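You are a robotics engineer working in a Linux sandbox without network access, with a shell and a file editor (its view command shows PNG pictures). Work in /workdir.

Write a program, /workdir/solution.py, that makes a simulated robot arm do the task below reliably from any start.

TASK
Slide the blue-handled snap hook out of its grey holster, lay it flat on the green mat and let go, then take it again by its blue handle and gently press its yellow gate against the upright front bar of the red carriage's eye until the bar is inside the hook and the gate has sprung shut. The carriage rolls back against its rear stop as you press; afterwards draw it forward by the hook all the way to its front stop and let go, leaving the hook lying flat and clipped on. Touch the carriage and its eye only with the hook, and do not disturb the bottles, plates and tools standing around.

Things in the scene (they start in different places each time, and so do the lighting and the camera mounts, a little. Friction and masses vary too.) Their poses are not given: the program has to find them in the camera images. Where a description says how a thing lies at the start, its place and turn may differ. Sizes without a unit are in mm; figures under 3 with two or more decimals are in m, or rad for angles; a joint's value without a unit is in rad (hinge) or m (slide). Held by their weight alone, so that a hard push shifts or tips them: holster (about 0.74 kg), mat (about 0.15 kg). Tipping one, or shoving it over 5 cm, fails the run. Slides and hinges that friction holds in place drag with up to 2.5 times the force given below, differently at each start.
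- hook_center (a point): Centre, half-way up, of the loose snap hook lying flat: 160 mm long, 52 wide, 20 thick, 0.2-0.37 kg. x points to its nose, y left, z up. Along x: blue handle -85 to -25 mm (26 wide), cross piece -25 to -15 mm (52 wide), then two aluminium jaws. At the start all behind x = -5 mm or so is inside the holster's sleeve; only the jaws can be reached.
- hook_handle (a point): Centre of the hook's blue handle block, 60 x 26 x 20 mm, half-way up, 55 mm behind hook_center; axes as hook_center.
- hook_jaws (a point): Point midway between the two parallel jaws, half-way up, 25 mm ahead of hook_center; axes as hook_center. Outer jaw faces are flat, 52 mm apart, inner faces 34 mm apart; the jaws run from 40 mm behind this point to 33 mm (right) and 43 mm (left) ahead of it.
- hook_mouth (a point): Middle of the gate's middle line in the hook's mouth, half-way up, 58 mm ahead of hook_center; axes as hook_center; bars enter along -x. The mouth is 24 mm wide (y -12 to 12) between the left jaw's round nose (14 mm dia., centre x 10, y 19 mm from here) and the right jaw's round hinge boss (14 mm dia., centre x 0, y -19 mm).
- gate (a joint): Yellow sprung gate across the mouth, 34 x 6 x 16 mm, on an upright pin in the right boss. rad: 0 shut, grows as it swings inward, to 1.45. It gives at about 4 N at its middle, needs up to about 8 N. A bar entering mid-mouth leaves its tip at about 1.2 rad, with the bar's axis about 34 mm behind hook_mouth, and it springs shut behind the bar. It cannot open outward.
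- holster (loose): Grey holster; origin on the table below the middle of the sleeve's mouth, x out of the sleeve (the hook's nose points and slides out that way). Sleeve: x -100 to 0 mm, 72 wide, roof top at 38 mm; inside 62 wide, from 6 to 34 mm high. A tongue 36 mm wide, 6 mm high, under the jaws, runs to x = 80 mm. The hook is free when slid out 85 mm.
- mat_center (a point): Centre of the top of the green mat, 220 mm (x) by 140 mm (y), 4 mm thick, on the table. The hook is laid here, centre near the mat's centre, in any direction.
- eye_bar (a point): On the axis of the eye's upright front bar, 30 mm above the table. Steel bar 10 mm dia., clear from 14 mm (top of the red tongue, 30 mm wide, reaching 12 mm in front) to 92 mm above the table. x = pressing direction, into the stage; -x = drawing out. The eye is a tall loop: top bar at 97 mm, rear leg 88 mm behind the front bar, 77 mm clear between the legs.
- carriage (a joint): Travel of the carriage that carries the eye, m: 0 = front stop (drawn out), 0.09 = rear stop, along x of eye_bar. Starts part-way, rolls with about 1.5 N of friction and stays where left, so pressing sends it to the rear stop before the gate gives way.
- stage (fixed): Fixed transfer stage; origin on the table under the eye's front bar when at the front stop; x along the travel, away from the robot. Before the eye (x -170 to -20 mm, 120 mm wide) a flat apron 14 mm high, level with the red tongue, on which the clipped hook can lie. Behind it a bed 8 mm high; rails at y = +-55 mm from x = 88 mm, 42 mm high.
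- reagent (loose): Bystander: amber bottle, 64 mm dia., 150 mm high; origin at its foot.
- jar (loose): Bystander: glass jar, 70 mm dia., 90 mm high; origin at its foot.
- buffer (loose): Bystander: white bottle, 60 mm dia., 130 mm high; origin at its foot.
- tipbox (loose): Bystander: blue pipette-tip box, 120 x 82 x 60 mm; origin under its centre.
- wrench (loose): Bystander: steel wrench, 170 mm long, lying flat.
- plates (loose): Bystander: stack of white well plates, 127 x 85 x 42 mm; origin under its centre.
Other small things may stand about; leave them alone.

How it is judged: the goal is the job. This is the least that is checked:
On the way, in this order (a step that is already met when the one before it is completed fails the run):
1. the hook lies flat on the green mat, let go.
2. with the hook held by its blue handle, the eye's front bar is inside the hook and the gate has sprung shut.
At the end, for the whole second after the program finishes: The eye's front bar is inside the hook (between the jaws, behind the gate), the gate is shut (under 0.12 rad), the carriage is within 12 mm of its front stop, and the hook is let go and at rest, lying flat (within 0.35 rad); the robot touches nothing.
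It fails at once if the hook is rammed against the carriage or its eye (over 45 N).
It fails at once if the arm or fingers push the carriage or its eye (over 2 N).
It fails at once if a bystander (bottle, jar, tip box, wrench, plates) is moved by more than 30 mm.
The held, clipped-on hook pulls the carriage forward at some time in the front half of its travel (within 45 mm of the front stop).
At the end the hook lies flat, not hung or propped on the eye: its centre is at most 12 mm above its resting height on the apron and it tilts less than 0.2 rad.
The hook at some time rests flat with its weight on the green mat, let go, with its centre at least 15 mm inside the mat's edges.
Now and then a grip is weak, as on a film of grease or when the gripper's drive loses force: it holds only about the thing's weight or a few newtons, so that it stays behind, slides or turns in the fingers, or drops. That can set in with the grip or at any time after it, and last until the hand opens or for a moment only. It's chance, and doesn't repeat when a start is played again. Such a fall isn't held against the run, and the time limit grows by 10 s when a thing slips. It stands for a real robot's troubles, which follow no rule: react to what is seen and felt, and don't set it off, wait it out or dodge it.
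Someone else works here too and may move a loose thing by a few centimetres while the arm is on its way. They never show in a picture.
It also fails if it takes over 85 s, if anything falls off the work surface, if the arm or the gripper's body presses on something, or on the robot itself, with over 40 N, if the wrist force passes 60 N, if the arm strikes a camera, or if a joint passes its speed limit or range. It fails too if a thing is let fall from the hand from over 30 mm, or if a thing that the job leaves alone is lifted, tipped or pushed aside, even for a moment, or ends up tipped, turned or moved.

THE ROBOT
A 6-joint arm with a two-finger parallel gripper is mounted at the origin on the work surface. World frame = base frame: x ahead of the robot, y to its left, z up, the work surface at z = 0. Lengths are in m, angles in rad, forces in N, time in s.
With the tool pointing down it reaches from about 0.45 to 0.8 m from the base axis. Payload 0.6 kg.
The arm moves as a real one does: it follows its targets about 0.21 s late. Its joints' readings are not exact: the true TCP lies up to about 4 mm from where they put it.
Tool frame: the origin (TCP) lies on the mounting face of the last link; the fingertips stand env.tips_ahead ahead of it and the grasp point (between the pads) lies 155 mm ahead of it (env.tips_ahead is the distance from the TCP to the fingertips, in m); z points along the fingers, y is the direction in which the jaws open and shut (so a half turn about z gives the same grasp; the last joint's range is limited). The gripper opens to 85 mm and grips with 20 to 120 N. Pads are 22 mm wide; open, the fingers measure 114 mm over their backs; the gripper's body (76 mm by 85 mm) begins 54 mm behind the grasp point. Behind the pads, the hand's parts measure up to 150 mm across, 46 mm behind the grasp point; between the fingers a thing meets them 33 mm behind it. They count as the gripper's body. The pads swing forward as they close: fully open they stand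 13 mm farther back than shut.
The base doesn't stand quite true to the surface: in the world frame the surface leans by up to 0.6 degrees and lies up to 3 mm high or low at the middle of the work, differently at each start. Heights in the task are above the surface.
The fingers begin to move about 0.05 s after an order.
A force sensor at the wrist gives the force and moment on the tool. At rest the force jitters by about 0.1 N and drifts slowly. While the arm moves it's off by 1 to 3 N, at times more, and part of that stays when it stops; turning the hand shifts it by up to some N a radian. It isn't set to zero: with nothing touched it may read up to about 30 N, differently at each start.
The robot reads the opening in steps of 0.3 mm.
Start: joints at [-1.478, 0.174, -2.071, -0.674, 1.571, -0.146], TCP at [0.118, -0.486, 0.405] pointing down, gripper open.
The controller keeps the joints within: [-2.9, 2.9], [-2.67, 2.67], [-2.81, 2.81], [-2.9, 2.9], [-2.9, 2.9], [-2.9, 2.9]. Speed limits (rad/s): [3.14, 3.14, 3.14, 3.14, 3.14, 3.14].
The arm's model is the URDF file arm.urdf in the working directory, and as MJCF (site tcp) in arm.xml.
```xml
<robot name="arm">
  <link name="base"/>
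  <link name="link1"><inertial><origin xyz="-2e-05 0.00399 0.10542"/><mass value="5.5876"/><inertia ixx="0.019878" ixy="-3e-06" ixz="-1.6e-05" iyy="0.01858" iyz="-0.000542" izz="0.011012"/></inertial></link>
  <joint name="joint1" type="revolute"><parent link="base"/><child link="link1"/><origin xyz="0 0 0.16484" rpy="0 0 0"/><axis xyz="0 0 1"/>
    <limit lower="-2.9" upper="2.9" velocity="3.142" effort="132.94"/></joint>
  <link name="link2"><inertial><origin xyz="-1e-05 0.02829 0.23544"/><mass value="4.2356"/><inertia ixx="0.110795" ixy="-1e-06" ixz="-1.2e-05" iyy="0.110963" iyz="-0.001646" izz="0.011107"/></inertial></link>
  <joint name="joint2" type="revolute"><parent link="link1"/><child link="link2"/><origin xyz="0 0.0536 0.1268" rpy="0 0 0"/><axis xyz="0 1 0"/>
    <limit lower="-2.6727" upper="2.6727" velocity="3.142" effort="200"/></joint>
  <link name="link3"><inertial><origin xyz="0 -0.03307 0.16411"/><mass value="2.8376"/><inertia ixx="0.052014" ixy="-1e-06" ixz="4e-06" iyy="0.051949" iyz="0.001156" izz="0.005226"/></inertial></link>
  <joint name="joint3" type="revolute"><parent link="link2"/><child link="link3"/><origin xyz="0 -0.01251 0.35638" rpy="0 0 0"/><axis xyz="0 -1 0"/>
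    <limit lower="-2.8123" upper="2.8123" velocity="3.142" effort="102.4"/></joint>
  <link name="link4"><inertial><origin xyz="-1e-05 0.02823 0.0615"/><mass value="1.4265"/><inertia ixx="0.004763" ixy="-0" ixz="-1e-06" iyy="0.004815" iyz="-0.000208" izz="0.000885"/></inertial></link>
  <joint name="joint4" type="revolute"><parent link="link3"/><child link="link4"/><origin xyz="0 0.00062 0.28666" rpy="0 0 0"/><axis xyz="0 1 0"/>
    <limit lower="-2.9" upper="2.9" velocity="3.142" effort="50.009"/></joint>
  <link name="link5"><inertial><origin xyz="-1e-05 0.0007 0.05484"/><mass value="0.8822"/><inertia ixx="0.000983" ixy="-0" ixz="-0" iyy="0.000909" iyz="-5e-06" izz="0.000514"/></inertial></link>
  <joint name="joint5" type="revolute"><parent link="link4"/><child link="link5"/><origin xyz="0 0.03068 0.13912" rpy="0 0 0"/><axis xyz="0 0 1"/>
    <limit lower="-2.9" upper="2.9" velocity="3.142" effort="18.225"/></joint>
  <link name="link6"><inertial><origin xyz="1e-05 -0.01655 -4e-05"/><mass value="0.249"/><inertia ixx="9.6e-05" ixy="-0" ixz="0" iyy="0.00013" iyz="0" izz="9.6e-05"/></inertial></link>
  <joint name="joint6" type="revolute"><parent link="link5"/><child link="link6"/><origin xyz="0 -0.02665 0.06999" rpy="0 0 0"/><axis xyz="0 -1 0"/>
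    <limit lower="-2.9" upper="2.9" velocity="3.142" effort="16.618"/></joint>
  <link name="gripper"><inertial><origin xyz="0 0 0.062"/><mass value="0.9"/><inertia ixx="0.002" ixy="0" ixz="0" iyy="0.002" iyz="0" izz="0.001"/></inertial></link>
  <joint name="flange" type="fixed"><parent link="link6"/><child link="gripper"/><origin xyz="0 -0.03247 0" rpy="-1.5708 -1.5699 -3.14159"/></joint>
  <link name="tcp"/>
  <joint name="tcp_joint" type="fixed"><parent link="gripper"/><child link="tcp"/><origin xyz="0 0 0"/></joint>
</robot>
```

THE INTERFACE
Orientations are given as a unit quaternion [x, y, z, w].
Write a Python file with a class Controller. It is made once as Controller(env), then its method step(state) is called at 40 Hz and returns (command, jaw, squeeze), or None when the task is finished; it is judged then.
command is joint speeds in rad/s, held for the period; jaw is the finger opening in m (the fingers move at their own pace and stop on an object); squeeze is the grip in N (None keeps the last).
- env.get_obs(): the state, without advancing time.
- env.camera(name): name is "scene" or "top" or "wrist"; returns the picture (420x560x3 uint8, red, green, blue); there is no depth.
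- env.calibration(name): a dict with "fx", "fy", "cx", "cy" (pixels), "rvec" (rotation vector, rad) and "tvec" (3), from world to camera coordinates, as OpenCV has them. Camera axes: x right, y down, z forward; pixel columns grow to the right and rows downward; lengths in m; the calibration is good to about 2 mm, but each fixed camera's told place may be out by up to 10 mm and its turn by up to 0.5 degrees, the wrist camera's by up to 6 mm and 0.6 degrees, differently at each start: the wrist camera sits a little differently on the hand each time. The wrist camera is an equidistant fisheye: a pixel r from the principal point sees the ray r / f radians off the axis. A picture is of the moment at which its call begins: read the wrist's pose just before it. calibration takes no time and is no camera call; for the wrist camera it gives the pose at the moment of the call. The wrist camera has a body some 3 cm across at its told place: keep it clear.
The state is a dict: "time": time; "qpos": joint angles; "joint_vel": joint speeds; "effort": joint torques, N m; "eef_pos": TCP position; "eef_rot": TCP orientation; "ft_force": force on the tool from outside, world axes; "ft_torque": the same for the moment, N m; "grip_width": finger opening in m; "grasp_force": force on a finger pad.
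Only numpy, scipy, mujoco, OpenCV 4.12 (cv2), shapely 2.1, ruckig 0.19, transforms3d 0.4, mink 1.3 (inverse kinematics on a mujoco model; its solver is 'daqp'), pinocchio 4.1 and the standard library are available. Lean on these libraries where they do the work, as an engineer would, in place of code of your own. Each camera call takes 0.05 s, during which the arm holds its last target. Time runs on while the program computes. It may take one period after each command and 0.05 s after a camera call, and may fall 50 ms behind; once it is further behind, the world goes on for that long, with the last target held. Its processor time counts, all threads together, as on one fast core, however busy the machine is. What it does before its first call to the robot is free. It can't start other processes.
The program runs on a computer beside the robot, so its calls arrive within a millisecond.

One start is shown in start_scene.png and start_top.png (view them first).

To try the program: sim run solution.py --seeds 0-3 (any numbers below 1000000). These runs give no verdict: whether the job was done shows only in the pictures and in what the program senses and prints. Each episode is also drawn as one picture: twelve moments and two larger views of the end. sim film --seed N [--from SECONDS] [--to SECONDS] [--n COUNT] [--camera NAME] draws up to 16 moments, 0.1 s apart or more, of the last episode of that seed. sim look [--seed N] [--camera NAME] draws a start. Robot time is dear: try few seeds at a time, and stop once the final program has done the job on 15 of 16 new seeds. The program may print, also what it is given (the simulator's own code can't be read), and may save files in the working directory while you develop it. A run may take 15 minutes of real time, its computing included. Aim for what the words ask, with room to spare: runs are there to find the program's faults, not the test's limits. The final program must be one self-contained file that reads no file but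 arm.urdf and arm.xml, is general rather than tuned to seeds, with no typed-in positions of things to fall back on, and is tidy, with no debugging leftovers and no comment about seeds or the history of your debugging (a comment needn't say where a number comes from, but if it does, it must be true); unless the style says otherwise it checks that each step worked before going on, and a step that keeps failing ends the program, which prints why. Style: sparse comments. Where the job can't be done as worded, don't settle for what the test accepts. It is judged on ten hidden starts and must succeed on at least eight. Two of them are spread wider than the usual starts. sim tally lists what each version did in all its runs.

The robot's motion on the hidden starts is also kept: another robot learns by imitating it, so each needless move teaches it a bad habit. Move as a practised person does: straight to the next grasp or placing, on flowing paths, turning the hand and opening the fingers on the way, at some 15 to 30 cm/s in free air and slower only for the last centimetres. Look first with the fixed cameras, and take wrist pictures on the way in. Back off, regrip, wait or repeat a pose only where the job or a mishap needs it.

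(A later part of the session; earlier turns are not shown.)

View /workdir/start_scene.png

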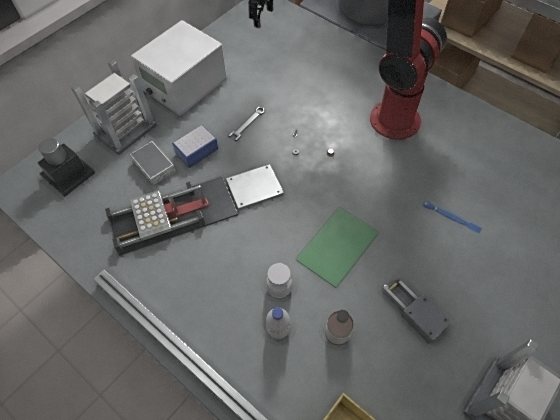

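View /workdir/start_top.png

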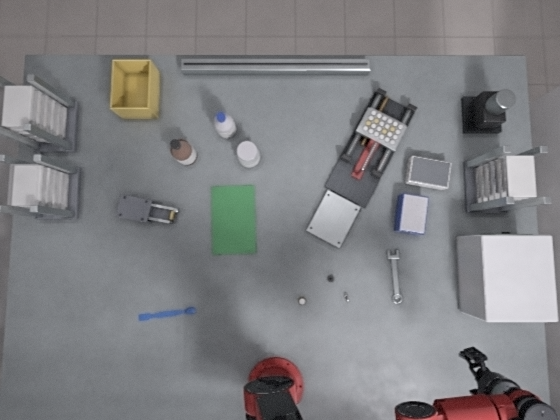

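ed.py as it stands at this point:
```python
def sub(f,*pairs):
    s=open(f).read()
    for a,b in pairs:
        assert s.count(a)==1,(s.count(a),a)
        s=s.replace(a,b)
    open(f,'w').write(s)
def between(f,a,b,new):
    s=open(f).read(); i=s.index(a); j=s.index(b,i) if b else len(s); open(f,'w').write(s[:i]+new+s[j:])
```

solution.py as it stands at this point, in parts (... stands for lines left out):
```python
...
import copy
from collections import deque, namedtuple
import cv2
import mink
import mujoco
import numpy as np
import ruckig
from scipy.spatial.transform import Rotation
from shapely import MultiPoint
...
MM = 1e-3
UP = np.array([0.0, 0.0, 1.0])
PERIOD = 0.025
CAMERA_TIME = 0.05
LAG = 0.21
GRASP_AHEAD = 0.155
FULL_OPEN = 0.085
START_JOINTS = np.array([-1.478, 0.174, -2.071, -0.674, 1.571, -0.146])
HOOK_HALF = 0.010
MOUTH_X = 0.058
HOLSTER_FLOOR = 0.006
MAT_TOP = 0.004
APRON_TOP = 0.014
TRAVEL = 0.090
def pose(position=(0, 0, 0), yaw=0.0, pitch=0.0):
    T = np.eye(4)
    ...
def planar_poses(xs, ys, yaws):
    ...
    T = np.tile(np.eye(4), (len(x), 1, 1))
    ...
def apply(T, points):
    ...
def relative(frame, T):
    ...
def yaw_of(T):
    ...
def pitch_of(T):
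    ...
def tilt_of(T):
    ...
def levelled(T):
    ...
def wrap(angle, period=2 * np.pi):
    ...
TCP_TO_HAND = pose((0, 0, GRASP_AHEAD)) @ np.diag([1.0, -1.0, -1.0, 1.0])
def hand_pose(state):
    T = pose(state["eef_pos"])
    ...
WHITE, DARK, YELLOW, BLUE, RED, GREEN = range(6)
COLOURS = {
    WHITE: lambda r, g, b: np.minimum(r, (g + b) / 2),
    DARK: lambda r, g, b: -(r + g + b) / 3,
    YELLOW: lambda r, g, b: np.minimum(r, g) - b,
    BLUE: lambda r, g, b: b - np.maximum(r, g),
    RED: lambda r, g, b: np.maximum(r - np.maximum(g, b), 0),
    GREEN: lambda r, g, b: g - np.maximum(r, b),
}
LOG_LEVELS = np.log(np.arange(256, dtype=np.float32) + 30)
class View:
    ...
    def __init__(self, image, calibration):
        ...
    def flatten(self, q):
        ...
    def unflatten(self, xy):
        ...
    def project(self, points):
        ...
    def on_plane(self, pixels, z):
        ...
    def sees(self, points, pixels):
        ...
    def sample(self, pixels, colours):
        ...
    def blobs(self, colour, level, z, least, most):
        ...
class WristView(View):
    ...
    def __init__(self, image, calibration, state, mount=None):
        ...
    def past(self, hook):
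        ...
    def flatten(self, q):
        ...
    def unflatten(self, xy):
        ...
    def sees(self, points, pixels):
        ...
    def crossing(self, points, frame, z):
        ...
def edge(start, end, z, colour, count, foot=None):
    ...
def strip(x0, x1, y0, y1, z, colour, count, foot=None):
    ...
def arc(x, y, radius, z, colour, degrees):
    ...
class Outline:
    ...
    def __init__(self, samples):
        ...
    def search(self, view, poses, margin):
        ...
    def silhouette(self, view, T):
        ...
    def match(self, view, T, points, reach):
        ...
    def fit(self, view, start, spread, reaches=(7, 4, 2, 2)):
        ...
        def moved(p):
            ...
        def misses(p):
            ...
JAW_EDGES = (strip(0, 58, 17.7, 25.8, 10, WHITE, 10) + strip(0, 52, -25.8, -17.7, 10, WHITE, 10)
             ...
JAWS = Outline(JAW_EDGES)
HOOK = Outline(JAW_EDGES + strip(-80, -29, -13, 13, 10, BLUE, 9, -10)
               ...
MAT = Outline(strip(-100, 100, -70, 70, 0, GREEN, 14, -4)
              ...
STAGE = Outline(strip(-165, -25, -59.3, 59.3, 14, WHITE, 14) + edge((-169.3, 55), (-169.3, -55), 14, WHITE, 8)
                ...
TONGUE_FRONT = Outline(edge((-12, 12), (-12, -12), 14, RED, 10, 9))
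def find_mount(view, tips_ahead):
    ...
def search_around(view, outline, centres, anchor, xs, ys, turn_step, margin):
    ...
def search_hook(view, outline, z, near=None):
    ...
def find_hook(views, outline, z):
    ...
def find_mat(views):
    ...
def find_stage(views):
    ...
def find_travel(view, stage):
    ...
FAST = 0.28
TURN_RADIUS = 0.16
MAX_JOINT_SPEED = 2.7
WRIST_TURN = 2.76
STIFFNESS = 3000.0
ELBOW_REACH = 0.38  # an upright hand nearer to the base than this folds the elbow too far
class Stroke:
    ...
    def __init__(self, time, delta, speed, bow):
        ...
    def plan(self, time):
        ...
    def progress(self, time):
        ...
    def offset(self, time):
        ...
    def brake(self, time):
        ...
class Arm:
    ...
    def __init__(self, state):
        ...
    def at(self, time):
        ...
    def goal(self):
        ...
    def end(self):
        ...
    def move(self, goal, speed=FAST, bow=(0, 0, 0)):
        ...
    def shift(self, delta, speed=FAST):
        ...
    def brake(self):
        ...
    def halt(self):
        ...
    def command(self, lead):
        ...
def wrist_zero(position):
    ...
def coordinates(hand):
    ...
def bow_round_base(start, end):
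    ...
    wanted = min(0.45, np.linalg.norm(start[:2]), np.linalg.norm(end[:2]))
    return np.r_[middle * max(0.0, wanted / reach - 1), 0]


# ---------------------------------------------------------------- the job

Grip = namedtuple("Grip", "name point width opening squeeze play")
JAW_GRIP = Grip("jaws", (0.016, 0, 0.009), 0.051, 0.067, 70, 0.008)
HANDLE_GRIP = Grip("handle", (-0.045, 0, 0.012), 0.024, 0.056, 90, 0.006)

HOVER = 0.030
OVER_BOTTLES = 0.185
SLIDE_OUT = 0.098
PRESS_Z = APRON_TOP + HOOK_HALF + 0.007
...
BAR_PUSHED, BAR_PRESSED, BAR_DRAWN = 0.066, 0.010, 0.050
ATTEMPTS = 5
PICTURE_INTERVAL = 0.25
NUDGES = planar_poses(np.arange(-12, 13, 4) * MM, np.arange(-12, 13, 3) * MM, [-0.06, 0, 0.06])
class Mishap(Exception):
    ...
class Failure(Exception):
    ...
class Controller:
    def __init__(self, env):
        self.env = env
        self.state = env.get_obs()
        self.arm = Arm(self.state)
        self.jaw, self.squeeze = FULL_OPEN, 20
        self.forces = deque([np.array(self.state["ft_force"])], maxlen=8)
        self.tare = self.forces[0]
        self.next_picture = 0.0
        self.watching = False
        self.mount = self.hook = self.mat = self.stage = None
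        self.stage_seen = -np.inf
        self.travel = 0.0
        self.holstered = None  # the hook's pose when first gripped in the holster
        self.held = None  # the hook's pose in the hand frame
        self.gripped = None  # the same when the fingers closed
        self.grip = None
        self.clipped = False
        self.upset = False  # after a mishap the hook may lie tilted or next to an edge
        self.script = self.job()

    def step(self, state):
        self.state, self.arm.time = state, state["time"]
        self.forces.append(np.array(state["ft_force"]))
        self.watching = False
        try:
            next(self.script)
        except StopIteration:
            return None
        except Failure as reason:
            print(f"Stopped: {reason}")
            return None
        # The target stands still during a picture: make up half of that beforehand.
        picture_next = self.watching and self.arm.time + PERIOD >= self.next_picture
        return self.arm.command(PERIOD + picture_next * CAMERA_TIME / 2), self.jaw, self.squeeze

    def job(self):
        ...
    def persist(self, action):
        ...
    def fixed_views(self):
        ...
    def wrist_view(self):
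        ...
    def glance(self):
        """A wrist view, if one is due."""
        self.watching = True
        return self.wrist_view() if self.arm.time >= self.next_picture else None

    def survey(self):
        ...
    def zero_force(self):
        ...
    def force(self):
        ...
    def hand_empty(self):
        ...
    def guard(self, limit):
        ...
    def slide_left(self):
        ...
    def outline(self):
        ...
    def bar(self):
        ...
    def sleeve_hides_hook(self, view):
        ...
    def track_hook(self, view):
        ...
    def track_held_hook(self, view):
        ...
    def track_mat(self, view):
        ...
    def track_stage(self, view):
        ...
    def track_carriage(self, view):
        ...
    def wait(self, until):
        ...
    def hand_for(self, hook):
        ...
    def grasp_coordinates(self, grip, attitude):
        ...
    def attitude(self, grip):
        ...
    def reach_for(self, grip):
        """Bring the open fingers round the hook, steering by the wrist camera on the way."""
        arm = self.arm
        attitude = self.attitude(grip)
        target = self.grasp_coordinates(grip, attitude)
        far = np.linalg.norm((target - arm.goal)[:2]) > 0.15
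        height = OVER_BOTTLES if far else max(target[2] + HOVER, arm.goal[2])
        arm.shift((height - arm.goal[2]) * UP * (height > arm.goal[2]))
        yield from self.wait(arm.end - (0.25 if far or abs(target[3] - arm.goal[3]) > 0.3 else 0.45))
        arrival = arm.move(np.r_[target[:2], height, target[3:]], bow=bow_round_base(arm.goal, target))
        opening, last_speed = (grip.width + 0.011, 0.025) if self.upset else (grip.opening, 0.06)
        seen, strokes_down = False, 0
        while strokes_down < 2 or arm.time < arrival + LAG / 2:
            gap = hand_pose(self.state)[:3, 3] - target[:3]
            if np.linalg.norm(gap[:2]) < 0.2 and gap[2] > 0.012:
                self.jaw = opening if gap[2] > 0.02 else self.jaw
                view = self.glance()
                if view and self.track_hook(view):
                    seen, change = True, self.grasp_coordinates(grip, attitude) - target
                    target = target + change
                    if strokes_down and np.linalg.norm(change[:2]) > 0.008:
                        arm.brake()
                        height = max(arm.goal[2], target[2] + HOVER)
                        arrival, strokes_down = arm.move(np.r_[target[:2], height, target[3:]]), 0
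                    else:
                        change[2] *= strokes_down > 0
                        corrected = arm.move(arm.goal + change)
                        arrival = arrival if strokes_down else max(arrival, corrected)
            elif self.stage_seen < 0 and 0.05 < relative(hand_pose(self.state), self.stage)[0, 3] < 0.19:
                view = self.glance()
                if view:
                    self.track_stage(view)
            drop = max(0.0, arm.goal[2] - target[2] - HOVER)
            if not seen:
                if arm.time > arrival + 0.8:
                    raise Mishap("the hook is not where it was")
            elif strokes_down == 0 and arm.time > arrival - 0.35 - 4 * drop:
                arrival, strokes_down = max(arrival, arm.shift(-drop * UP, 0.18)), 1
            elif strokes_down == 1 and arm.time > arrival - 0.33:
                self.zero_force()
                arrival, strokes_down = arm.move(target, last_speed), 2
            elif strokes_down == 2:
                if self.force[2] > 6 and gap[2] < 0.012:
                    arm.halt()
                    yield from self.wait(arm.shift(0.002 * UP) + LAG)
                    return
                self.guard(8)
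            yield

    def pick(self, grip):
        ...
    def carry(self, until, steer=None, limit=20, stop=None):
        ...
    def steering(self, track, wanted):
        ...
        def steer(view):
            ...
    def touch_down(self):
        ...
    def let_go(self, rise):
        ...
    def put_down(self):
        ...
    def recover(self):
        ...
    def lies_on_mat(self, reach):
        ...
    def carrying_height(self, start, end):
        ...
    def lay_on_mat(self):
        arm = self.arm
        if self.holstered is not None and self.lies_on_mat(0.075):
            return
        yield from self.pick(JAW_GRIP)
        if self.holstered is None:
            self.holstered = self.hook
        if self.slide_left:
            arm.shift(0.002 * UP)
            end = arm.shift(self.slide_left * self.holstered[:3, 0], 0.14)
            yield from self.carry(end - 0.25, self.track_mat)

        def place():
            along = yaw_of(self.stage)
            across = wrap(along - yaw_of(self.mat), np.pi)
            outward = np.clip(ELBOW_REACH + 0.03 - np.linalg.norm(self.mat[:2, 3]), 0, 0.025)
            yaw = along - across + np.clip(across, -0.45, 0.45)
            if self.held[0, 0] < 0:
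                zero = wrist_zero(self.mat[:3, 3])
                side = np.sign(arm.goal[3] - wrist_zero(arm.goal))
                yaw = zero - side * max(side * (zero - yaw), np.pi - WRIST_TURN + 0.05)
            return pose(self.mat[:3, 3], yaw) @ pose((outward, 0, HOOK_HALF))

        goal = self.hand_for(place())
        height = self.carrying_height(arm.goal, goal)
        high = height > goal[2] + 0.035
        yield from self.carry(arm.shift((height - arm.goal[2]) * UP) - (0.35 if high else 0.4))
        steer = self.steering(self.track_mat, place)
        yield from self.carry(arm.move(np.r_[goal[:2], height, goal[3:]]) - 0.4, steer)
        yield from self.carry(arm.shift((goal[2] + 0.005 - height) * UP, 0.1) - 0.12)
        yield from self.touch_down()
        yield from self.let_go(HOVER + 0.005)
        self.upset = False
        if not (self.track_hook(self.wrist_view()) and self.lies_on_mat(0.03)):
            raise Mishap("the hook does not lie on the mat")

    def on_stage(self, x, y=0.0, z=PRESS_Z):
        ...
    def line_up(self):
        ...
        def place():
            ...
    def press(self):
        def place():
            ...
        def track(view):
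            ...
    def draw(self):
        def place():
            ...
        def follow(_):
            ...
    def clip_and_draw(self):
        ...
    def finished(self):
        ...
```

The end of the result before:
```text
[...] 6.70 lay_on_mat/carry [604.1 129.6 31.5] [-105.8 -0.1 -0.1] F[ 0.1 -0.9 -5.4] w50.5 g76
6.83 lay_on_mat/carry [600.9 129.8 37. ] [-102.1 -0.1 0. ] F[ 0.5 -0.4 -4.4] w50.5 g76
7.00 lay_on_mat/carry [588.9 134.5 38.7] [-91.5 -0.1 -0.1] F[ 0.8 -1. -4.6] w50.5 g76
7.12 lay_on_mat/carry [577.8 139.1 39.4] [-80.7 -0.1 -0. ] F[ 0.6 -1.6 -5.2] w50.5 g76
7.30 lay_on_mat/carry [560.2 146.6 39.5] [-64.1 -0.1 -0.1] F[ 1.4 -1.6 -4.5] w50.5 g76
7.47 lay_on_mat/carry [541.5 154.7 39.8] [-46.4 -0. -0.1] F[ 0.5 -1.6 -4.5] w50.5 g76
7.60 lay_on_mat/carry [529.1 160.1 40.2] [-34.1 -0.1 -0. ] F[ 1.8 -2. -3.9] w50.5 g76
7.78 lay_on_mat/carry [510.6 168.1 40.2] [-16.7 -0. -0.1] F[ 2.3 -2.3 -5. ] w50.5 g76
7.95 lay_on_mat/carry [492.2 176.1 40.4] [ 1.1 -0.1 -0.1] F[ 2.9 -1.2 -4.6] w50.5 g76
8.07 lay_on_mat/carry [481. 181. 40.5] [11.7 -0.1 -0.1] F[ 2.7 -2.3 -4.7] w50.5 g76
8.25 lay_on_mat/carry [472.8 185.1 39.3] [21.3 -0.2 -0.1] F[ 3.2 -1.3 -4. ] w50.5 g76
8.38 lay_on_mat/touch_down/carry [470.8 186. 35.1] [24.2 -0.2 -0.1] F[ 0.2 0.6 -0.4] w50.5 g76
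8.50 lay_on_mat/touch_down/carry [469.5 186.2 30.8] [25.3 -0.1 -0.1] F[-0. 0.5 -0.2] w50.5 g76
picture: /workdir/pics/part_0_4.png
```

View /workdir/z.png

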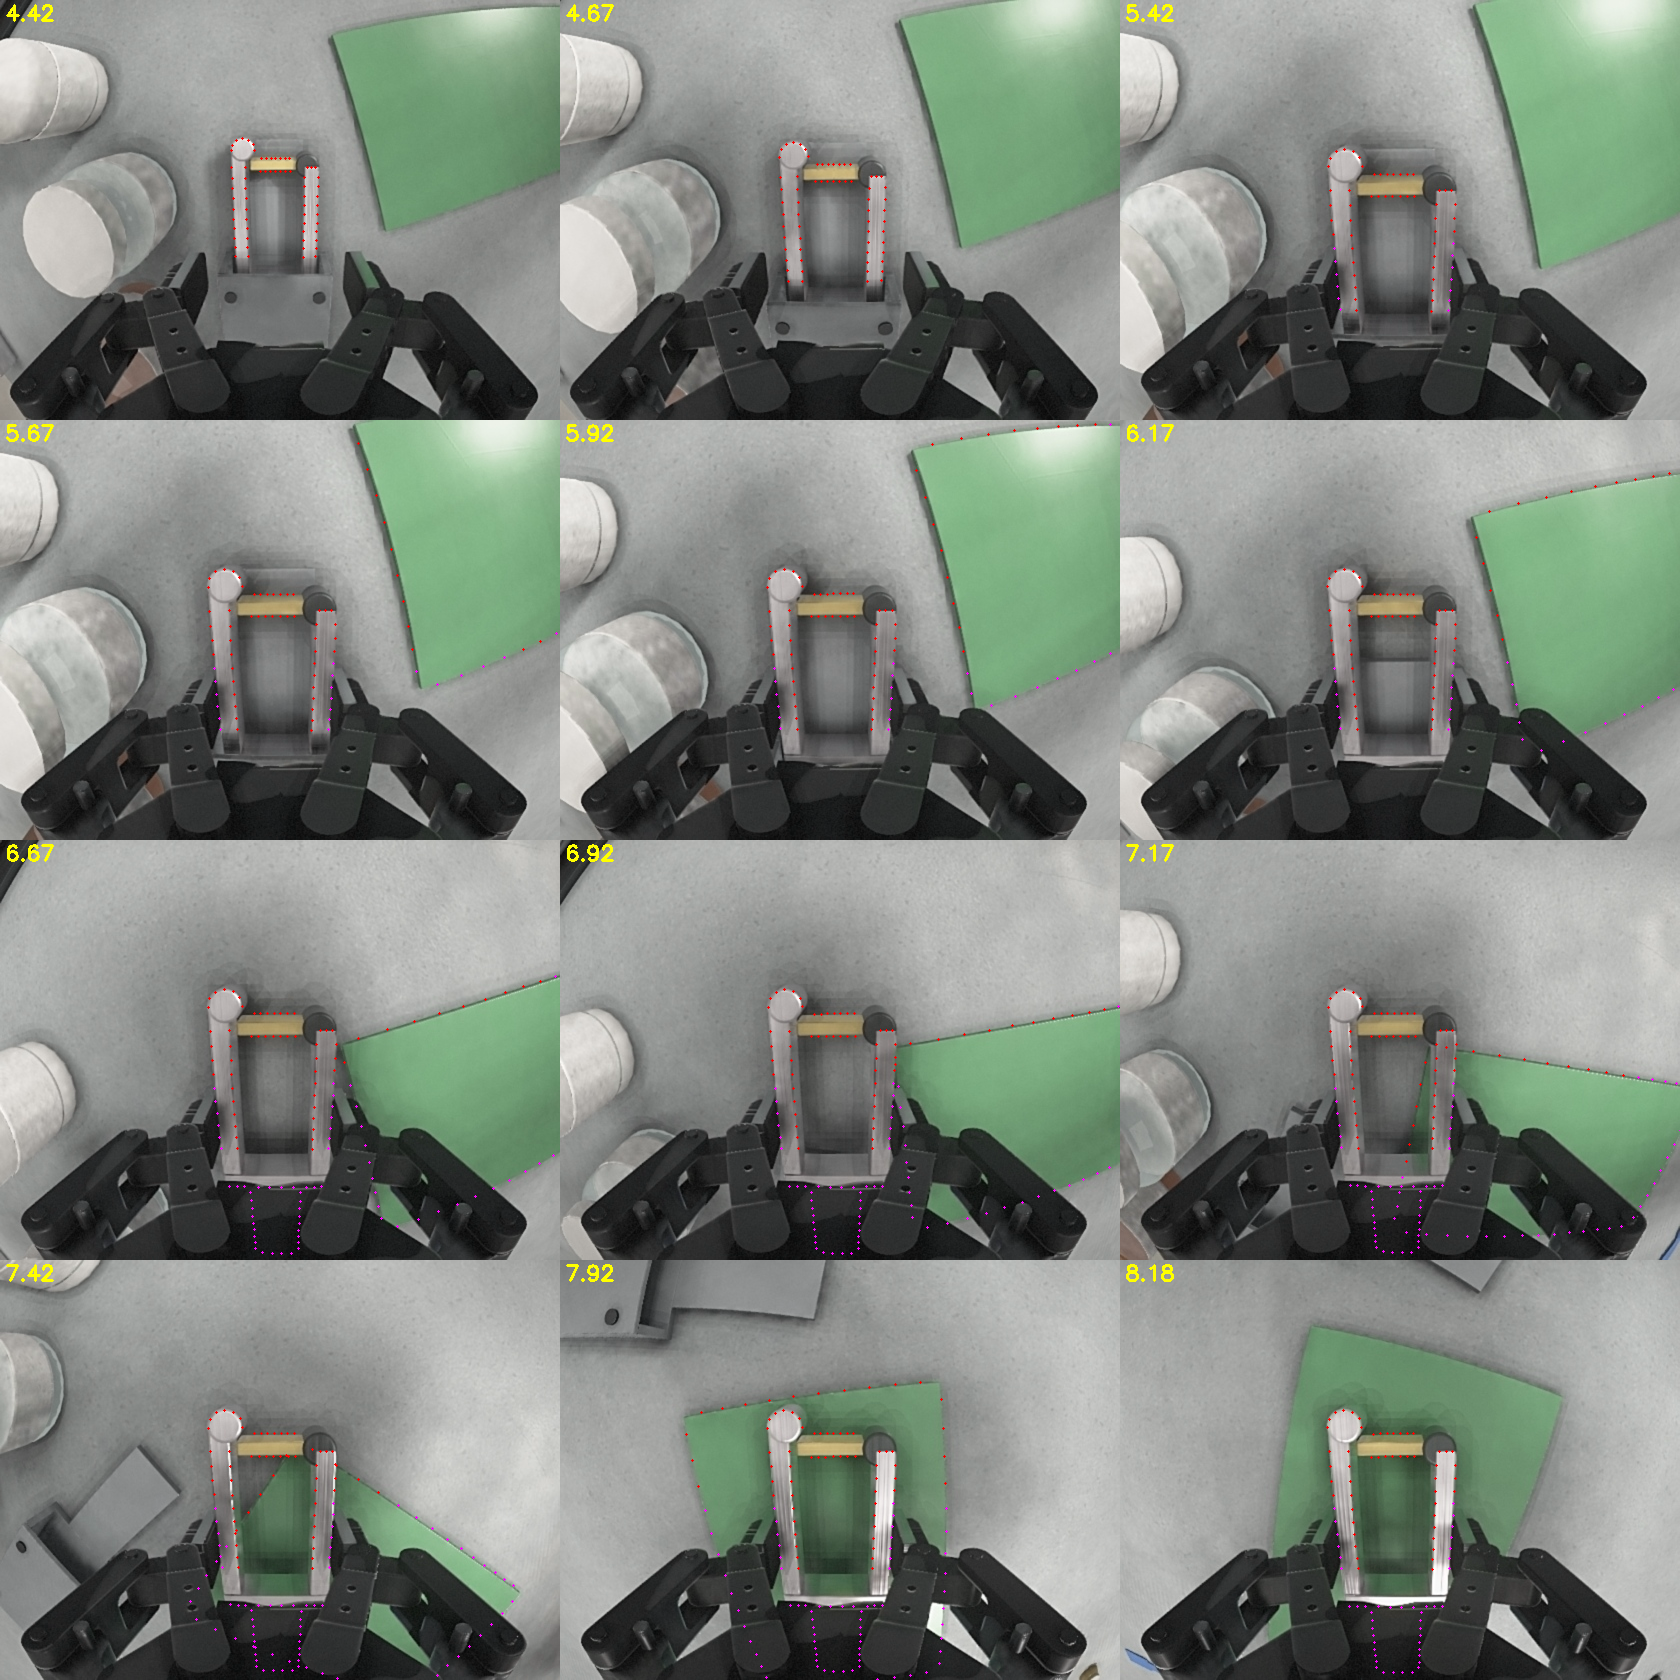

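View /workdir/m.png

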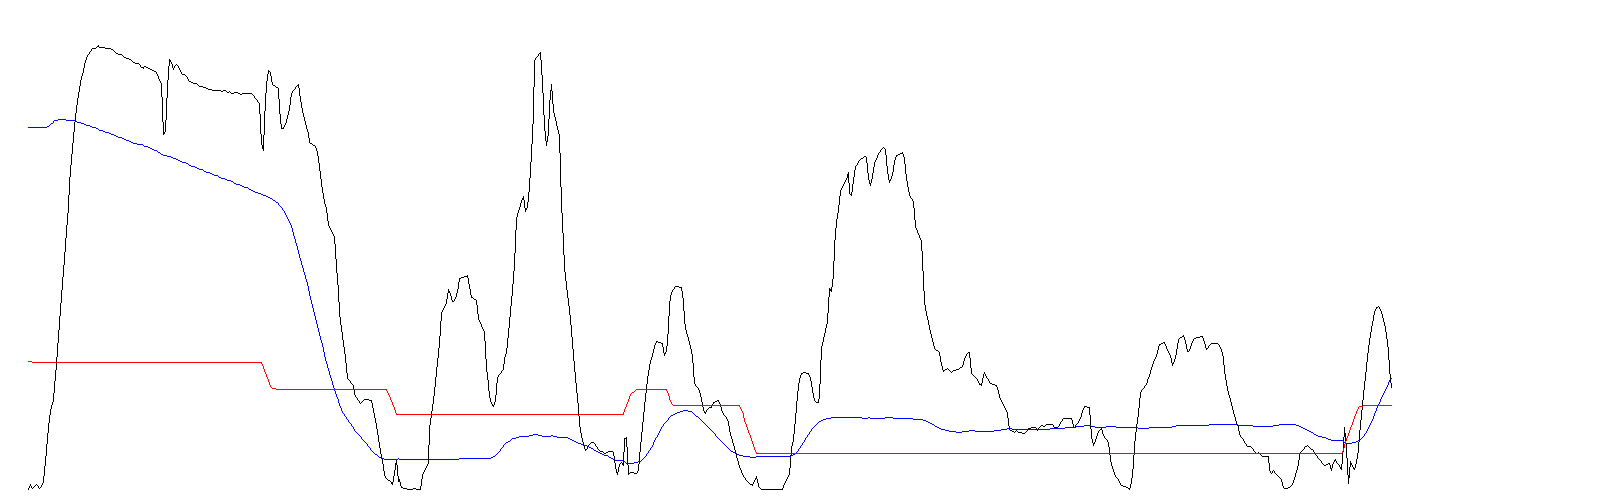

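```bash
cd /workdir; python3 - <<'E'
from ed import *
sub('part2.py',("0.051, 0.067,","0.051, 0.064,"),("change[:2]) > 0.008","change[:2]) > 0.005"),
("        self.watching = False\n        self.mount","        self.watching = self.picture_due = False\n        self.mount"),
("        picture_next = self","        self.picture_due = self"),("PERIOD + picture_next *","PERIOD + self.picture_due *"),
("if self.arm.time >= self.next_picture else None","if self.picture_due and self.arm.time == self.state[\"time\"] else None"),
("self.carry(end - 0.25, self.track_mat)","self.carry(end - 0.32, self.track_mat)"))
E
cat part1.py part2.py > solution.py; sed -n '/--- the job/,$p' solution.py; awk 'length>110' solution.py
```

```text
# ---------------------------------------------------------------- the job

Grip = namedtuple("Grip", "name point width opening squeeze play")
JAW_GRIP = Grip("jaws", (0.016, 0, 0.009), 0.051, 0.064, 70, 0.008)
HANDLE_GRIP = Grip("handle", (-0.045, 0, 0.012), 0.024, 0.056, 90, 0.006)

HOVER = 0.030
OVER_BOTTLES = 0.185
SLIDE_OUT = 0.098
PRESS_Z = APRON_TOP + HOOK_HALF + 0.007
# The bar's x in the hook frame: on the shut gate's outside, well past it, on its inside.
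BAR_PUSHED, BAR_PRESSED, BAR_DRAWN = 0.066, 0.010, 0.050
ATTEMPTS = 5
PICTURE_INTERVAL = 0.25
NUDGES = planar_poses(np.arange(-12, 13, 4) * MM, np.arange(-12, 13, 3) * MM, [-0.06, 0, 0.06])


class Mishap(Exception):
    """A step went wrong and may be tried again."""


class Failure(Exception):
    """The job cannot go on."""


class Controller:
    def __init__(self, env):
        self.env = env
        self.state = env.get_obs()
        self.arm = Arm(self.state)
        self.jaw, self.squeeze = FULL_OPEN, 20
        self.forces = deque([np.array(self.state["ft_force"])], maxlen=8)
        self.tare = self.forces[0]
        self.next_picture = 0.0
        self.watching = self.picture_due = False
        self.mount = self.hook = self.mat = self.stage = None
        self.stage_seen = -np.inf
        self.travel = 0.0
        self.holstered = None  # the hook's pose when first gripped in the holster
        self.held = None  # the hook's pose in the hand frame
        self.gripped = None  # the same when the fingers closed
        self.grip = None
        self.clipped = False
        self.upset = False  # after a mishap the hook may lie tilted or next to an edge
        self.script = self.job()

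    def step(self, state):
        self.state, self.arm.time = state, state["time"]
        self.forces.append(np.array(state["ft_force"]))
        self.watching = False
        try:
            next(self.script)
        except StopIteration:
            return None
        except Failure as reason:
            print(f"Stopped: {reason}")
            return None
        # The target stands still during a picture: make up half of that beforehand.
        self.picture_due = self.watching and self.arm.time + PERIOD >= self.next_picture
        return self.arm.command(PERIOD + self.picture_due * CAMERA_TIME / 2), self.jaw, self.squeeze

    def job(self):
        self.survey()
        yield
        yield from self.persist(self.lay_on_mat)
        yield from self.persist(self.clip_and_draw)
        print(f"Done: hook clipped on, carriage {abs(self.travel) / MM:.0f} mm from its front stop.")

    def persist(self, action):
        for _ in range(ATTEMPTS):
            try:
                return (yield from action())
            except Mishap as mishap:
                print(f"{self.arm.time:.1f} s: {mishap}")
            yield from self.recover()
        raise Failure(f"{action.__name__} failed {ATTEMPTS} times.")

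    # ---- sensing

    def fixed_views(self):
        return [View(self.env.camera(name), self.env.calibration(name)) for name in ("top", "scene")]

    def wrist_view(self):
        state, calibration = self.env.get_obs(), self.env.calibration("wrist")
        image = self.env.camera("wrist")
        self.arm.time = state["time"] + CAMERA_TIME
        self.next_picture = state["time"] + PICTURE_INTERVAL - PERIOD / 2
        return WristView(image, calibration, state, self.mount)

    def glance(self):
        """A wrist view, if one is due."""
        self.watching = True
        return self.wrist_view() if self.picture_due and self.arm.time == self.state["time"] else None

    def survey(self):
        views = self.fixed_views()
        self.mount = find_mount(self.wrist_view(), self.env.tips_ahead)
        self.hook = find_hook(views, JAWS, HOLSTER_FLOOR + HOOK_HALF)
        self.mat, self.stage = find_mat(views), find_stage(views)
        for name in ("hook", "mat", "stage"):
            if getattr(self, name) is None:
                raise Failure(f"the {name} is not to be seen.")
        self.track_carriage(views[0])

    def zero_force(self):
        self.tare = np.mean(self.forces, axis=0)

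    @property
    def force(self):
        return (self.forces[-1] + self.forces[-2]) / 2 - self.tare

    @property
    def hand_empty(self):
        return self.state["grip_width"] < self.grip.width - 0.007

    def guard(self, limit):
        if np.linalg.norm(self.force) > limit:
            self.arm.halt()
            raise Mishap("the hand met something unexpected")

    @property
    def slide_left(self):
        """How far the hook has yet to slide to be clear of the sleeve."""
        if self.holstered is None:
            return SLIDE_OUT
        x, y = relative(self.holstered, self.hook)[:2, 3]
        return SLIDE_OUT - x if x < SLIDE_OUT - 0.008 and abs(y) < 0.03 else 0.0

    @property
    def outline(self):
        return JAWS if self.slide_left > 0.04 else HOOK

    @property
    def bar(self):
        """The eye's front bar in the hook frame."""
        return apply(relative(self.hook, self.stage), (self.travel, 0, PRESS_Z))

    def sleeve_hides_hook(self, view):
        """True for the half-turned grip, which has the camera over the sleeve."""
        return relative(view.hand, self.hook)[0, 0] < 0 and self.slide_left > 0.02

    def track_hook(self, view):
        outline = self.outline
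        free = self.upset and outline is HOOK
        spread = (10, 10, 6, 40, 80, 100) if free else (10, 10, 6, 3, 3, 100)
        fits = [outline.fit(view, self.hook, spread)]
        if fits[0][1] < 0.75:
            starts = (search_hook(view, outline, self.hook[2, 3], self.hook),
                      outline.search(view, self.hook @ NUDGES, 3 * MM))
            fits += [outline.fit(view, T, spread) for T, score in starts if score > 0.25]
        T, quality = max(fits, key=lambda f: f[1])
        if quality > 0.55:
            self.hook = T if free else pose(T[:3, 3], yaw_of(T))
        return quality > 0.55

    def track_held_hook(self, view):
        self.hook = expected = view.hand @ self.held
        if self.sleeve_hides_hook(view):
            return
        slides = expected @ planar_poses(np.arange(-40, 41, 2) * MM, [0], [0])
        T, score = self.outline.search(view, slides, 2 * MM)
        if score < self.outline.search(view, expected[None], 2 * MM)[1] + 0.06:
            T = expected
        self.hook, quality = self.outline.fit(view, T, (3, 2, 2, 5, 40, 40))
        now = relative(view.hand, self.hook)
        slip = apply(now, (MOUTH_X, 0, 0)) - apply(self.gripped, (MOUTH_X, 0, 0))
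        if quality < 0.35 or np.linalg.norm(slip) > self.grip.play:
            raise Mishap("the hook slipped in the fingers")
        turn = relative(self.gripped, now)
        self.held = self.gripped @ pose((*turn[:2, 3], 0), yaw_of(turn))

    def track_mat(self, view):
        view = view.past(self.hook)
        offsets = np.arange(-56, 57, 8) * MM
        T, score = MAT.search(view, self.mat @ planar_poses(offsets, offsets, [-0.15, 0, 0.15]), 6 * MM)
        if score < MAT.search(view, self.mat[None], 6 * MM)[1] + 0.1:
            T = self.mat
        T, quality = MAT.fit(view, T, (10, 10, 2, 1, 1, 60), (14, 7, 3, 2))
        if score > 0.3 and quality > 0.6:
            self.mat = pose(T[:3, 3], yaw_of(T))

    def track_stage(self, view):
        view = view.past(self.hook)
        corners = apply(self.stage, [(-0.022, y, APRON_TOP) for y in (-0.07, -0.054, 0.054, 0.07)])
        if not view.sees(corners, view.project(corners)).all():
            return
        offsets = np.arange(-28, 29, 4) * MM
        found, _ = STAGE.search(view, self.stage @ planar_poses(offsets, offsets, [0]), 4 * MM)
        fits = [STAGE.fit(view, T, (5, 5, 5, 2, 2, 8), (12, 6, 3, 2)) for T in (self.stage, found)]
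        T, quality = fits[int(fits[1][1] > fits[0][1] + 0.05)]
        if quality > 0.7:
            self.stage, self.stage_seen = pose(T[:3, 3], yaw_of(T)), self.arm.time

    def track_carriage(self, view):
        travel = find_travel(view, self.stage)
        if travel is not None:
            self.travel = travel
        return travel is not None

    # ---- moves

    def wait(self, until):
        while self.arm.time < until:
            yield

    def hand_for(self, hook):
        return coordinates(hook @ np.linalg.inv(self.held))

    def grasp_coordinates(self, grip, attitude):
        return coordinates(levelled(self.hook) @ pose(grip.point) @ attitude)

    def attitude(self, grip):
        """The hand's attitude to the hook, chosen to keep the last joint and the elbow off their stops."""
        if grip is JAW_GRIP:
            hand = self.grasp_coordinates(grip, pose())
            return pose(yaw=np.pi * (abs(hand[3] - wrist_zero(hand)) > WRIST_TURN))
        nearest = min(np.linalg.norm(apply(T, point)[:2])
                      for T, point in ((self.hook, grip.point), (self.stage, (-0.13, 0, 0))))
        lean = np.clip((ELBOW_REACH - nearest) / 0.19, 0, 0.35)
        return pose(0.008 * lean * UP, pitch=lean)

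    def reach_for(self, grip):
        """Bring the open fingers round the hook, steering by the wrist camera on the way."""
        arm = self.arm
        attitude = self.attitude(grip)
        target = self.grasp_coordinates(grip, attitude)
        far = np.linalg.norm((target - arm.goal)[:2]) > 0.15
        height = OVER_BOTTLES if far else max(target[2] + HOVER, arm.goal[2])
        arm.shift((height - arm.goal[2]) * UP * (height > arm.goal[2]))
        yield from self.wait(arm.end - (0.25 if far or abs(target[3] - arm.goal[3]) > 0.3 else 0.45))
        arrival = arm.move(np.r_[target[:2], height, target[3:]], bow=bow_round_base(arm.goal, target))
        opening, last_speed = (grip.width + 0.011, 0.025) if self.upset else (grip.opening, 0.06)
        seen, strokes_down = False, 0
        while strokes_down < 2 or arm.time < arrival + LAG / 2:
            gap = hand_pose(self.state)[:3, 3] - target[:3]
            if np.linalg.norm(gap[:2]) < 0.2 and gap[2] > 0.012:
                self.jaw = opening if gap[2] > 0.02 else self.jaw
                view = self.glance()
                if view and self.track_hook(view):
                    seen, change = True, self.grasp_coordinates(grip, attitude) - target
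                    target = target + change
                    if strokes_down and np.linalg.norm(change[:2]) > 0.005:
                        arm.brake()
                        height = max(arm.goal[2], target[2] + HOVER)
                        arrival, strokes_down = arm.move(np.r_[target[:2], height, target[3:]]), 0
                    else:
                        change[2] *= strokes_down > 0
                        corrected = arm.move(arm.goal + change)
                        arrival = arrival if strokes_down else max(arrival, corrected)
            elif self.stage_seen < 0 and 0.05 < relative(hand_pose(self.state), self.stage)[0, 3] < 0.19:
                view = self.glance()
                if view:
                    self.track_stage(view)
            drop = max(0.0, arm.goal[2] - target[2] - HOVER)
            if not seen:
                if arm.time > arrival + 0.8:
                    raise Mishap("the hook is not where it was")
            elif strokes_down == 0 and arm.time > arrival - 0.35 - 4 * drop:
                arrival, strokes_down = max(arrival, arm.shift(-drop * UP, 0.18)), 1
            elif strokes_down == 1 and arm.time > arrival - 0.33:
                self.zero_force()
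                arrival, strokes_down = arm.move(target, last_speed), 2
            elif strokes_down == 2:
                if self.force[2] > 6 and gap[2] < 0.012:
                    arm.halt()
                    yield from self.wait(arm.shift(0.002 * UP) + LAG)
                    return
                self.guard(8)
            yield

    def pick(self, grip):
        yield from self.reach_for(grip)
        self.jaw, self.squeeze, self.grip = grip.width - 0.012, grip.squeeze, grip
        widths = deque(maxlen=4)
        start = self.arm.time
        while self.arm.time < start + 0.25 or (np.ptp(widths) > 0.4 * MM and self.arm.time < start + 1.5):
            widths.append(self.state["grip_width"])
            yield
        view = self.wrist_view()
        if abs(widths[-1] - grip.width) > 0.004 or not (self.sleeve_hides_hook(view) or self.track_hook(view)):
            raise Mishap(f"the grip on the {grip.name} missed")
        self.held = self.gripped = relative(view.hand, levelled(self.hook))

    def carry(self, until, steer=None, limit=20, stop=None):
        """Let the strokes run while watching the grip; true if the stop condition ended them."""
        while self.arm.time < until:
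            self.guard(limit)
            if stop and stop():
                self.arm.halt()
                return True
            if self.hand_empty or self.state["grasp_force"] < self.grip.squeeze / 3:
                raise Mishap("the grip gave way")
            view = None if stop else self.glance()
            if view:
                self.track_held_hook(view)
                if steer:
                    steer(view)
            yield
        return False

    def steering(self, track, wanted):
        """Adds to the strokes whatever change new views make to the goal wanted() for the hook."""
        goal = self.hand_for(wanted())

        def steer(view):
            nonlocal goal
            track(view)
            change = self.hand_for(wanted()) - goal
            if np.linalg.norm(change * (1, 1, 0.5, 0.1, 0)) > MM:
                goal = goal + change
                self.arm.move(self.arm.goal + change, 0.1)
        return steer

    def touch_down(self):
        self.zero_force()
        end = self.arm.shift(-0.025 * UP, 0.02)
        if not (yield from self.carry(end + LAG, limit=25, stop=lambda: self.force[2] > 5)):
            raise Mishap("nothing was felt under the hook")

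    def let_go(self, rise):
        """Open and rise; the arm's lag leaves the fingers time to get clear."""
        self.jaw = np.clip(self.state["grip_width"] + 0.012, self.grip.opening, FULL_OPEN)
        if self.held is not None:
            self.hook = hand_pose(self.state) @ self.held
        self.held = self.grip = None
        self.arm.shift(rise * UP, 0.2)
        deadline = self.arm.time + 1.0
        while self.state["grip_width"] < self.jaw - 0.004 and self.arm.time < deadline:
            yield

    def put_down(self):
        """Lower a hook that may hang askew; while it is high, press hard enough to swing it level."""
        arm = self.arm
        strain = self.force * (1, 1, 0)
        if np.linalg.norm(strain) > 8:
            yield from self.wait(arm.shift(np.clip(strain / STIFFNESS, -0.01, 0.01)) + 2 * LAG)
        lowest = self.mat[2, 3] + 0.008
        end = arm.shift((lowest - arm.goal[2]) * UP, 0.025)
        while arm.time < end + LAG and not self.hand_empty:
            if self.force[2] > (18 if hand_pose(self.state)[2, 3] > lowest + 0.033 else 5):
                break
            yield
        arm.halt()
        self.held = None
        yield from self.let_go(0)

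    def recover(self):
        """Put down what is still held, back off and find the hook again."""
        arm = self.arm
        arm.brake()
        yield from self.wait(arm.end + LAG)
        if self.grip:
            yield from self.put_down()
        self.upset = True
        self.hook = pose((*self.hook[:2, 3], self.mat[2, 3] + 0.014), yaw_of(self.hook))
        for height in (0.07, OVER_BOTTLES):
            yield from self.wait(arm.shift(max(height - arm.goal[2], 0) * UP))
            if self.track_hook(self.wrist_view()):
                return
        self.hook = find_hook(self.fixed_views(), self.outline, self.hook[2, 3])
        if self.hook is None:
            raise Failure("the hook is lost from sight.")
        yield

    # ---- steps

    def lies_on_mat(self, reach):
        """Whether the hook is flat and, to that distance either side of its centre, well on the mat."""
        T = relative(self.mat, self.hook)
        ends = apply(T, [(-reach, 0, 0), (reach, 0, 0)])[:, :2]
        return (np.abs(ends) < (0.095, 0.055)).all() and tilt_of(T) < 0.1

    def carrying_height(self, start, end):
        """Low, unless the hook would sweep across the sleeve between the two hand poses."""
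        corners = [(-0.085, -0.013, 0), (-0.085, 0.013, 0), (0.075, -0.026, 0), (0.075, 0.026, 0)]
        swept = [apply(pose(x[:3], x[3]) @ self.held, corners) for x in np.linspace(start, end, 12)]
        sleeve = apply(self.holstered, [(x, y, 0) for x in (-0.105, -0.005) for y in (-0.036, 0.036)])
        gap = min(MultiPoint(s).convex_hull.distance(MultiPoint(sleeve).convex_hull) for s in swept)
        return self.holstered[2, 3] - self.held[2, 3] + (0.016 if gap > 0.012 else 0.044)

    def lay_on_mat(self):
        arm = self.arm
        if self.holstered is not None and self.lies_on_mat(0.075):
            return
        yield from self.pick(JAW_GRIP)
        if self.holstered is None:
            self.holstered = self.hook
        if self.slide_left:
            arm.shift(0.002 * UP)
            end = arm.shift(self.slide_left * self.holstered[:3, 0], 0.14)
            yield from self.carry(end - 0.32, self.track_mat)

        def place():
            along = yaw_of(self.stage)
            across = wrap(along - yaw_of(self.mat), np.pi)
            outward = np.clip(ELBOW_REACH + 0.03 - np.linalg.norm(self.mat[:2, 3]), 0, 0.025)
            yaw = along - across + np.clip(across, -0.45, 0.45)
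            if self.held[0, 0] < 0:
                zero = wrist_zero(self.mat[:3, 3])
                side = np.sign(arm.goal[3] - wrist_zero(arm.goal))
                yaw = zero - side * max(side * (zero - yaw), np.pi - WRIST_TURN + 0.05)
            return pose(self.mat[:3, 3], yaw) @ pose((outward, 0, HOOK_HALF))

        goal = self.hand_for(place())
        height = self.carrying_height(arm.goal, goal)
        high = height > goal[2] + 0.035
        yield from self.carry(arm.shift((height - arm.goal[2]) * UP) - (0.35 if high else 0.4))
        steer = self.steering(self.track_mat, place)
        yield from self.carry(arm.move(np.r_[goal[:2], height, goal[3:]]) - 0.4, steer)
        yield from self.carry(arm.shift((goal[2] + 0.005 - height) * UP, 0.1) - 0.12)
        yield from self.touch_down()
        yield from self.let_go(HOVER + 0.005)
        self.upset = False
        if not (self.track_hook(self.wrist_view()) and self.lies_on_mat(0.03)):
            raise Mishap("the hook does not lie on the mat")

    def on_stage(self, x, y=0.0, z=PRESS_Z):
        return self.stage @ pose((x, y, z))

    def line_up(self):
        """Carry the hook to the front of the eye, coming in ahead of the rails."""
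        arm = self.arm
        x = self.travel - MOUTH_X - 0.05

        def place():
            return self.on_stage(x, z=PRESS_Z + 0.008)

        goal = self.hand_for(place())
        yield from self.carry(arm.shift((goal[2] - arm.goal[2]) * UP) - 0.3)
        back, across, _ = self.stage[:3, :3].T @ (goal - arm.goal)[:3]
        beside_rails = np.clip((relative(self.stage, self.hook)[0, 3] + 0.02) / 0.08, 0, 1)
        bow = self.stage[:3, :3] @ (min(back, 0), -across, 0) / 4 * beside_rails
        steer = self.steering(self.track_stage, place)
        end = arm.move(goal, 0.22, bow)
        yield from self.carry(end - 0.35, steer)
        if self.stage_seen < 0:
            yield from self.carry(end + 1.0, steer)
        if self.stage_seen < 0:
            raise Mishap("the wrist camera cannot make out the stage")

    def press(self):
        def place():
            return self.on_stage(TRAVEL - BAR_PRESSED, 0.002)

        def track(view):
            overlap = BAR_PUSHED - self.bar[0]
            self.travel = min(TRAVEL, self.travel + max(overlap, 0))
            if overlap < 0.005:
                self.track_stage(view)

        steer = self.steering(track, place)
        goal = self.hand_for(place())
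        ahead = self.stage[:3, 0]
        distance = ahead @ (goal - self.arm.goal)[:3]
        gentle = min(distance, 0.06)
        self.arm.move(goal - np.r_[distance * ahead, 0, 0], 0.03)
        yield from self.carry(self.arm.shift((distance - gentle) * ahead, 0.08) - 0.24, steer)
        yield from self.carry(self.arm.shift(gentle * ahead, 0.04) + 0.1, steer)
        if relative(self.stage, hand_pose(self.state) @ self.held)[0, 3] < TRAVEL - 0.018:
            raise Mishap("the bar did not pass the gate")
        self.clipped = True

    def draw(self):
        def place():
            return self.on_stage(0.008 - BAR_DRAWN)

        def follow(_):
            self.travel -= max(self.bar[0] - BAR_DRAWN, 0)

        ahead = self.stage[:3, 0]
        goal = self.hand_for(place())
        self.arm.shift((goal[2] - self.arm.goal[2]) * UP)
        yield from self.carry(self.arm.move(goal, 0.1) - 0.2, follow)
        self.zero_force()
        end = self.arm.shift(-0.02 * ahead, 0.02)
        stopped = yield from self.carry(end + LAG, limit=25, stop=lambda: self.force @ ahead > 4)
        yield
        view = self.wrist_view()
        self.track_held_hook(view)
        if not stopped or (self.track_carriage(view) and self.travel > 0.004):
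            self.clipped = False
            raise Mishap("the carriage did not come to its front stop")
        self.arm.shift(0.003 * ahead, 0.02)

    def clip_and_draw(self):
        if self.clipped and self.finished():
            return
        yield from self.pick(HANDLE_GRIP)
        if self.upset:
            view = self.wrist_view()
            self.track_stage(view)
            self.track_carriage(view)
        if not self.clipped:
            x, y, _ = self.bar
            if not (-0.015 < x < MOUTH_X + 0.05 and abs(y) < (0.016 if x < BAR_PUSHED else 0.007)):
                yield from self.line_up()
            yield from self.press()
        yield from self.draw()
        yield from self.touch_down()
        yield from self.let_go(0.05)
        yield from self.wait(self.arm.end)
        self.upset = True
        if not self.finished():
            raise Mishap("the hook does not lie flat and clipped on at the front stop")

    def finished(self):
        view = self.wrist_view()
        if not self.track_hook(view):
            return False
        self.track_stage(view)
        if not self.track_carriage(view):
            return False
        x, y, _ = self.bar
        self.clipped = -0.02 < x < MOUTH_X and abs(y) < 0.02
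        lying = relative(self.stage, self.hook)
        flat = lying[2, 3] < APRON_TOP + HOOK_HALF + 0.007 and tilt_of(lying) < 0.12
        return self.clipped and flat and self.travel < 0.004
                + edge((-20.7, -56), (-20.7, -36), 14, WHITE, 8) + edge((-20.7, 36), (-20.7, 56), 14, WHITE, 8)
        if abs(widths[-1] - grip.width) > 0.004 or not (self.sleeve_hides_hook(view) or self.track_hook(view)):
```

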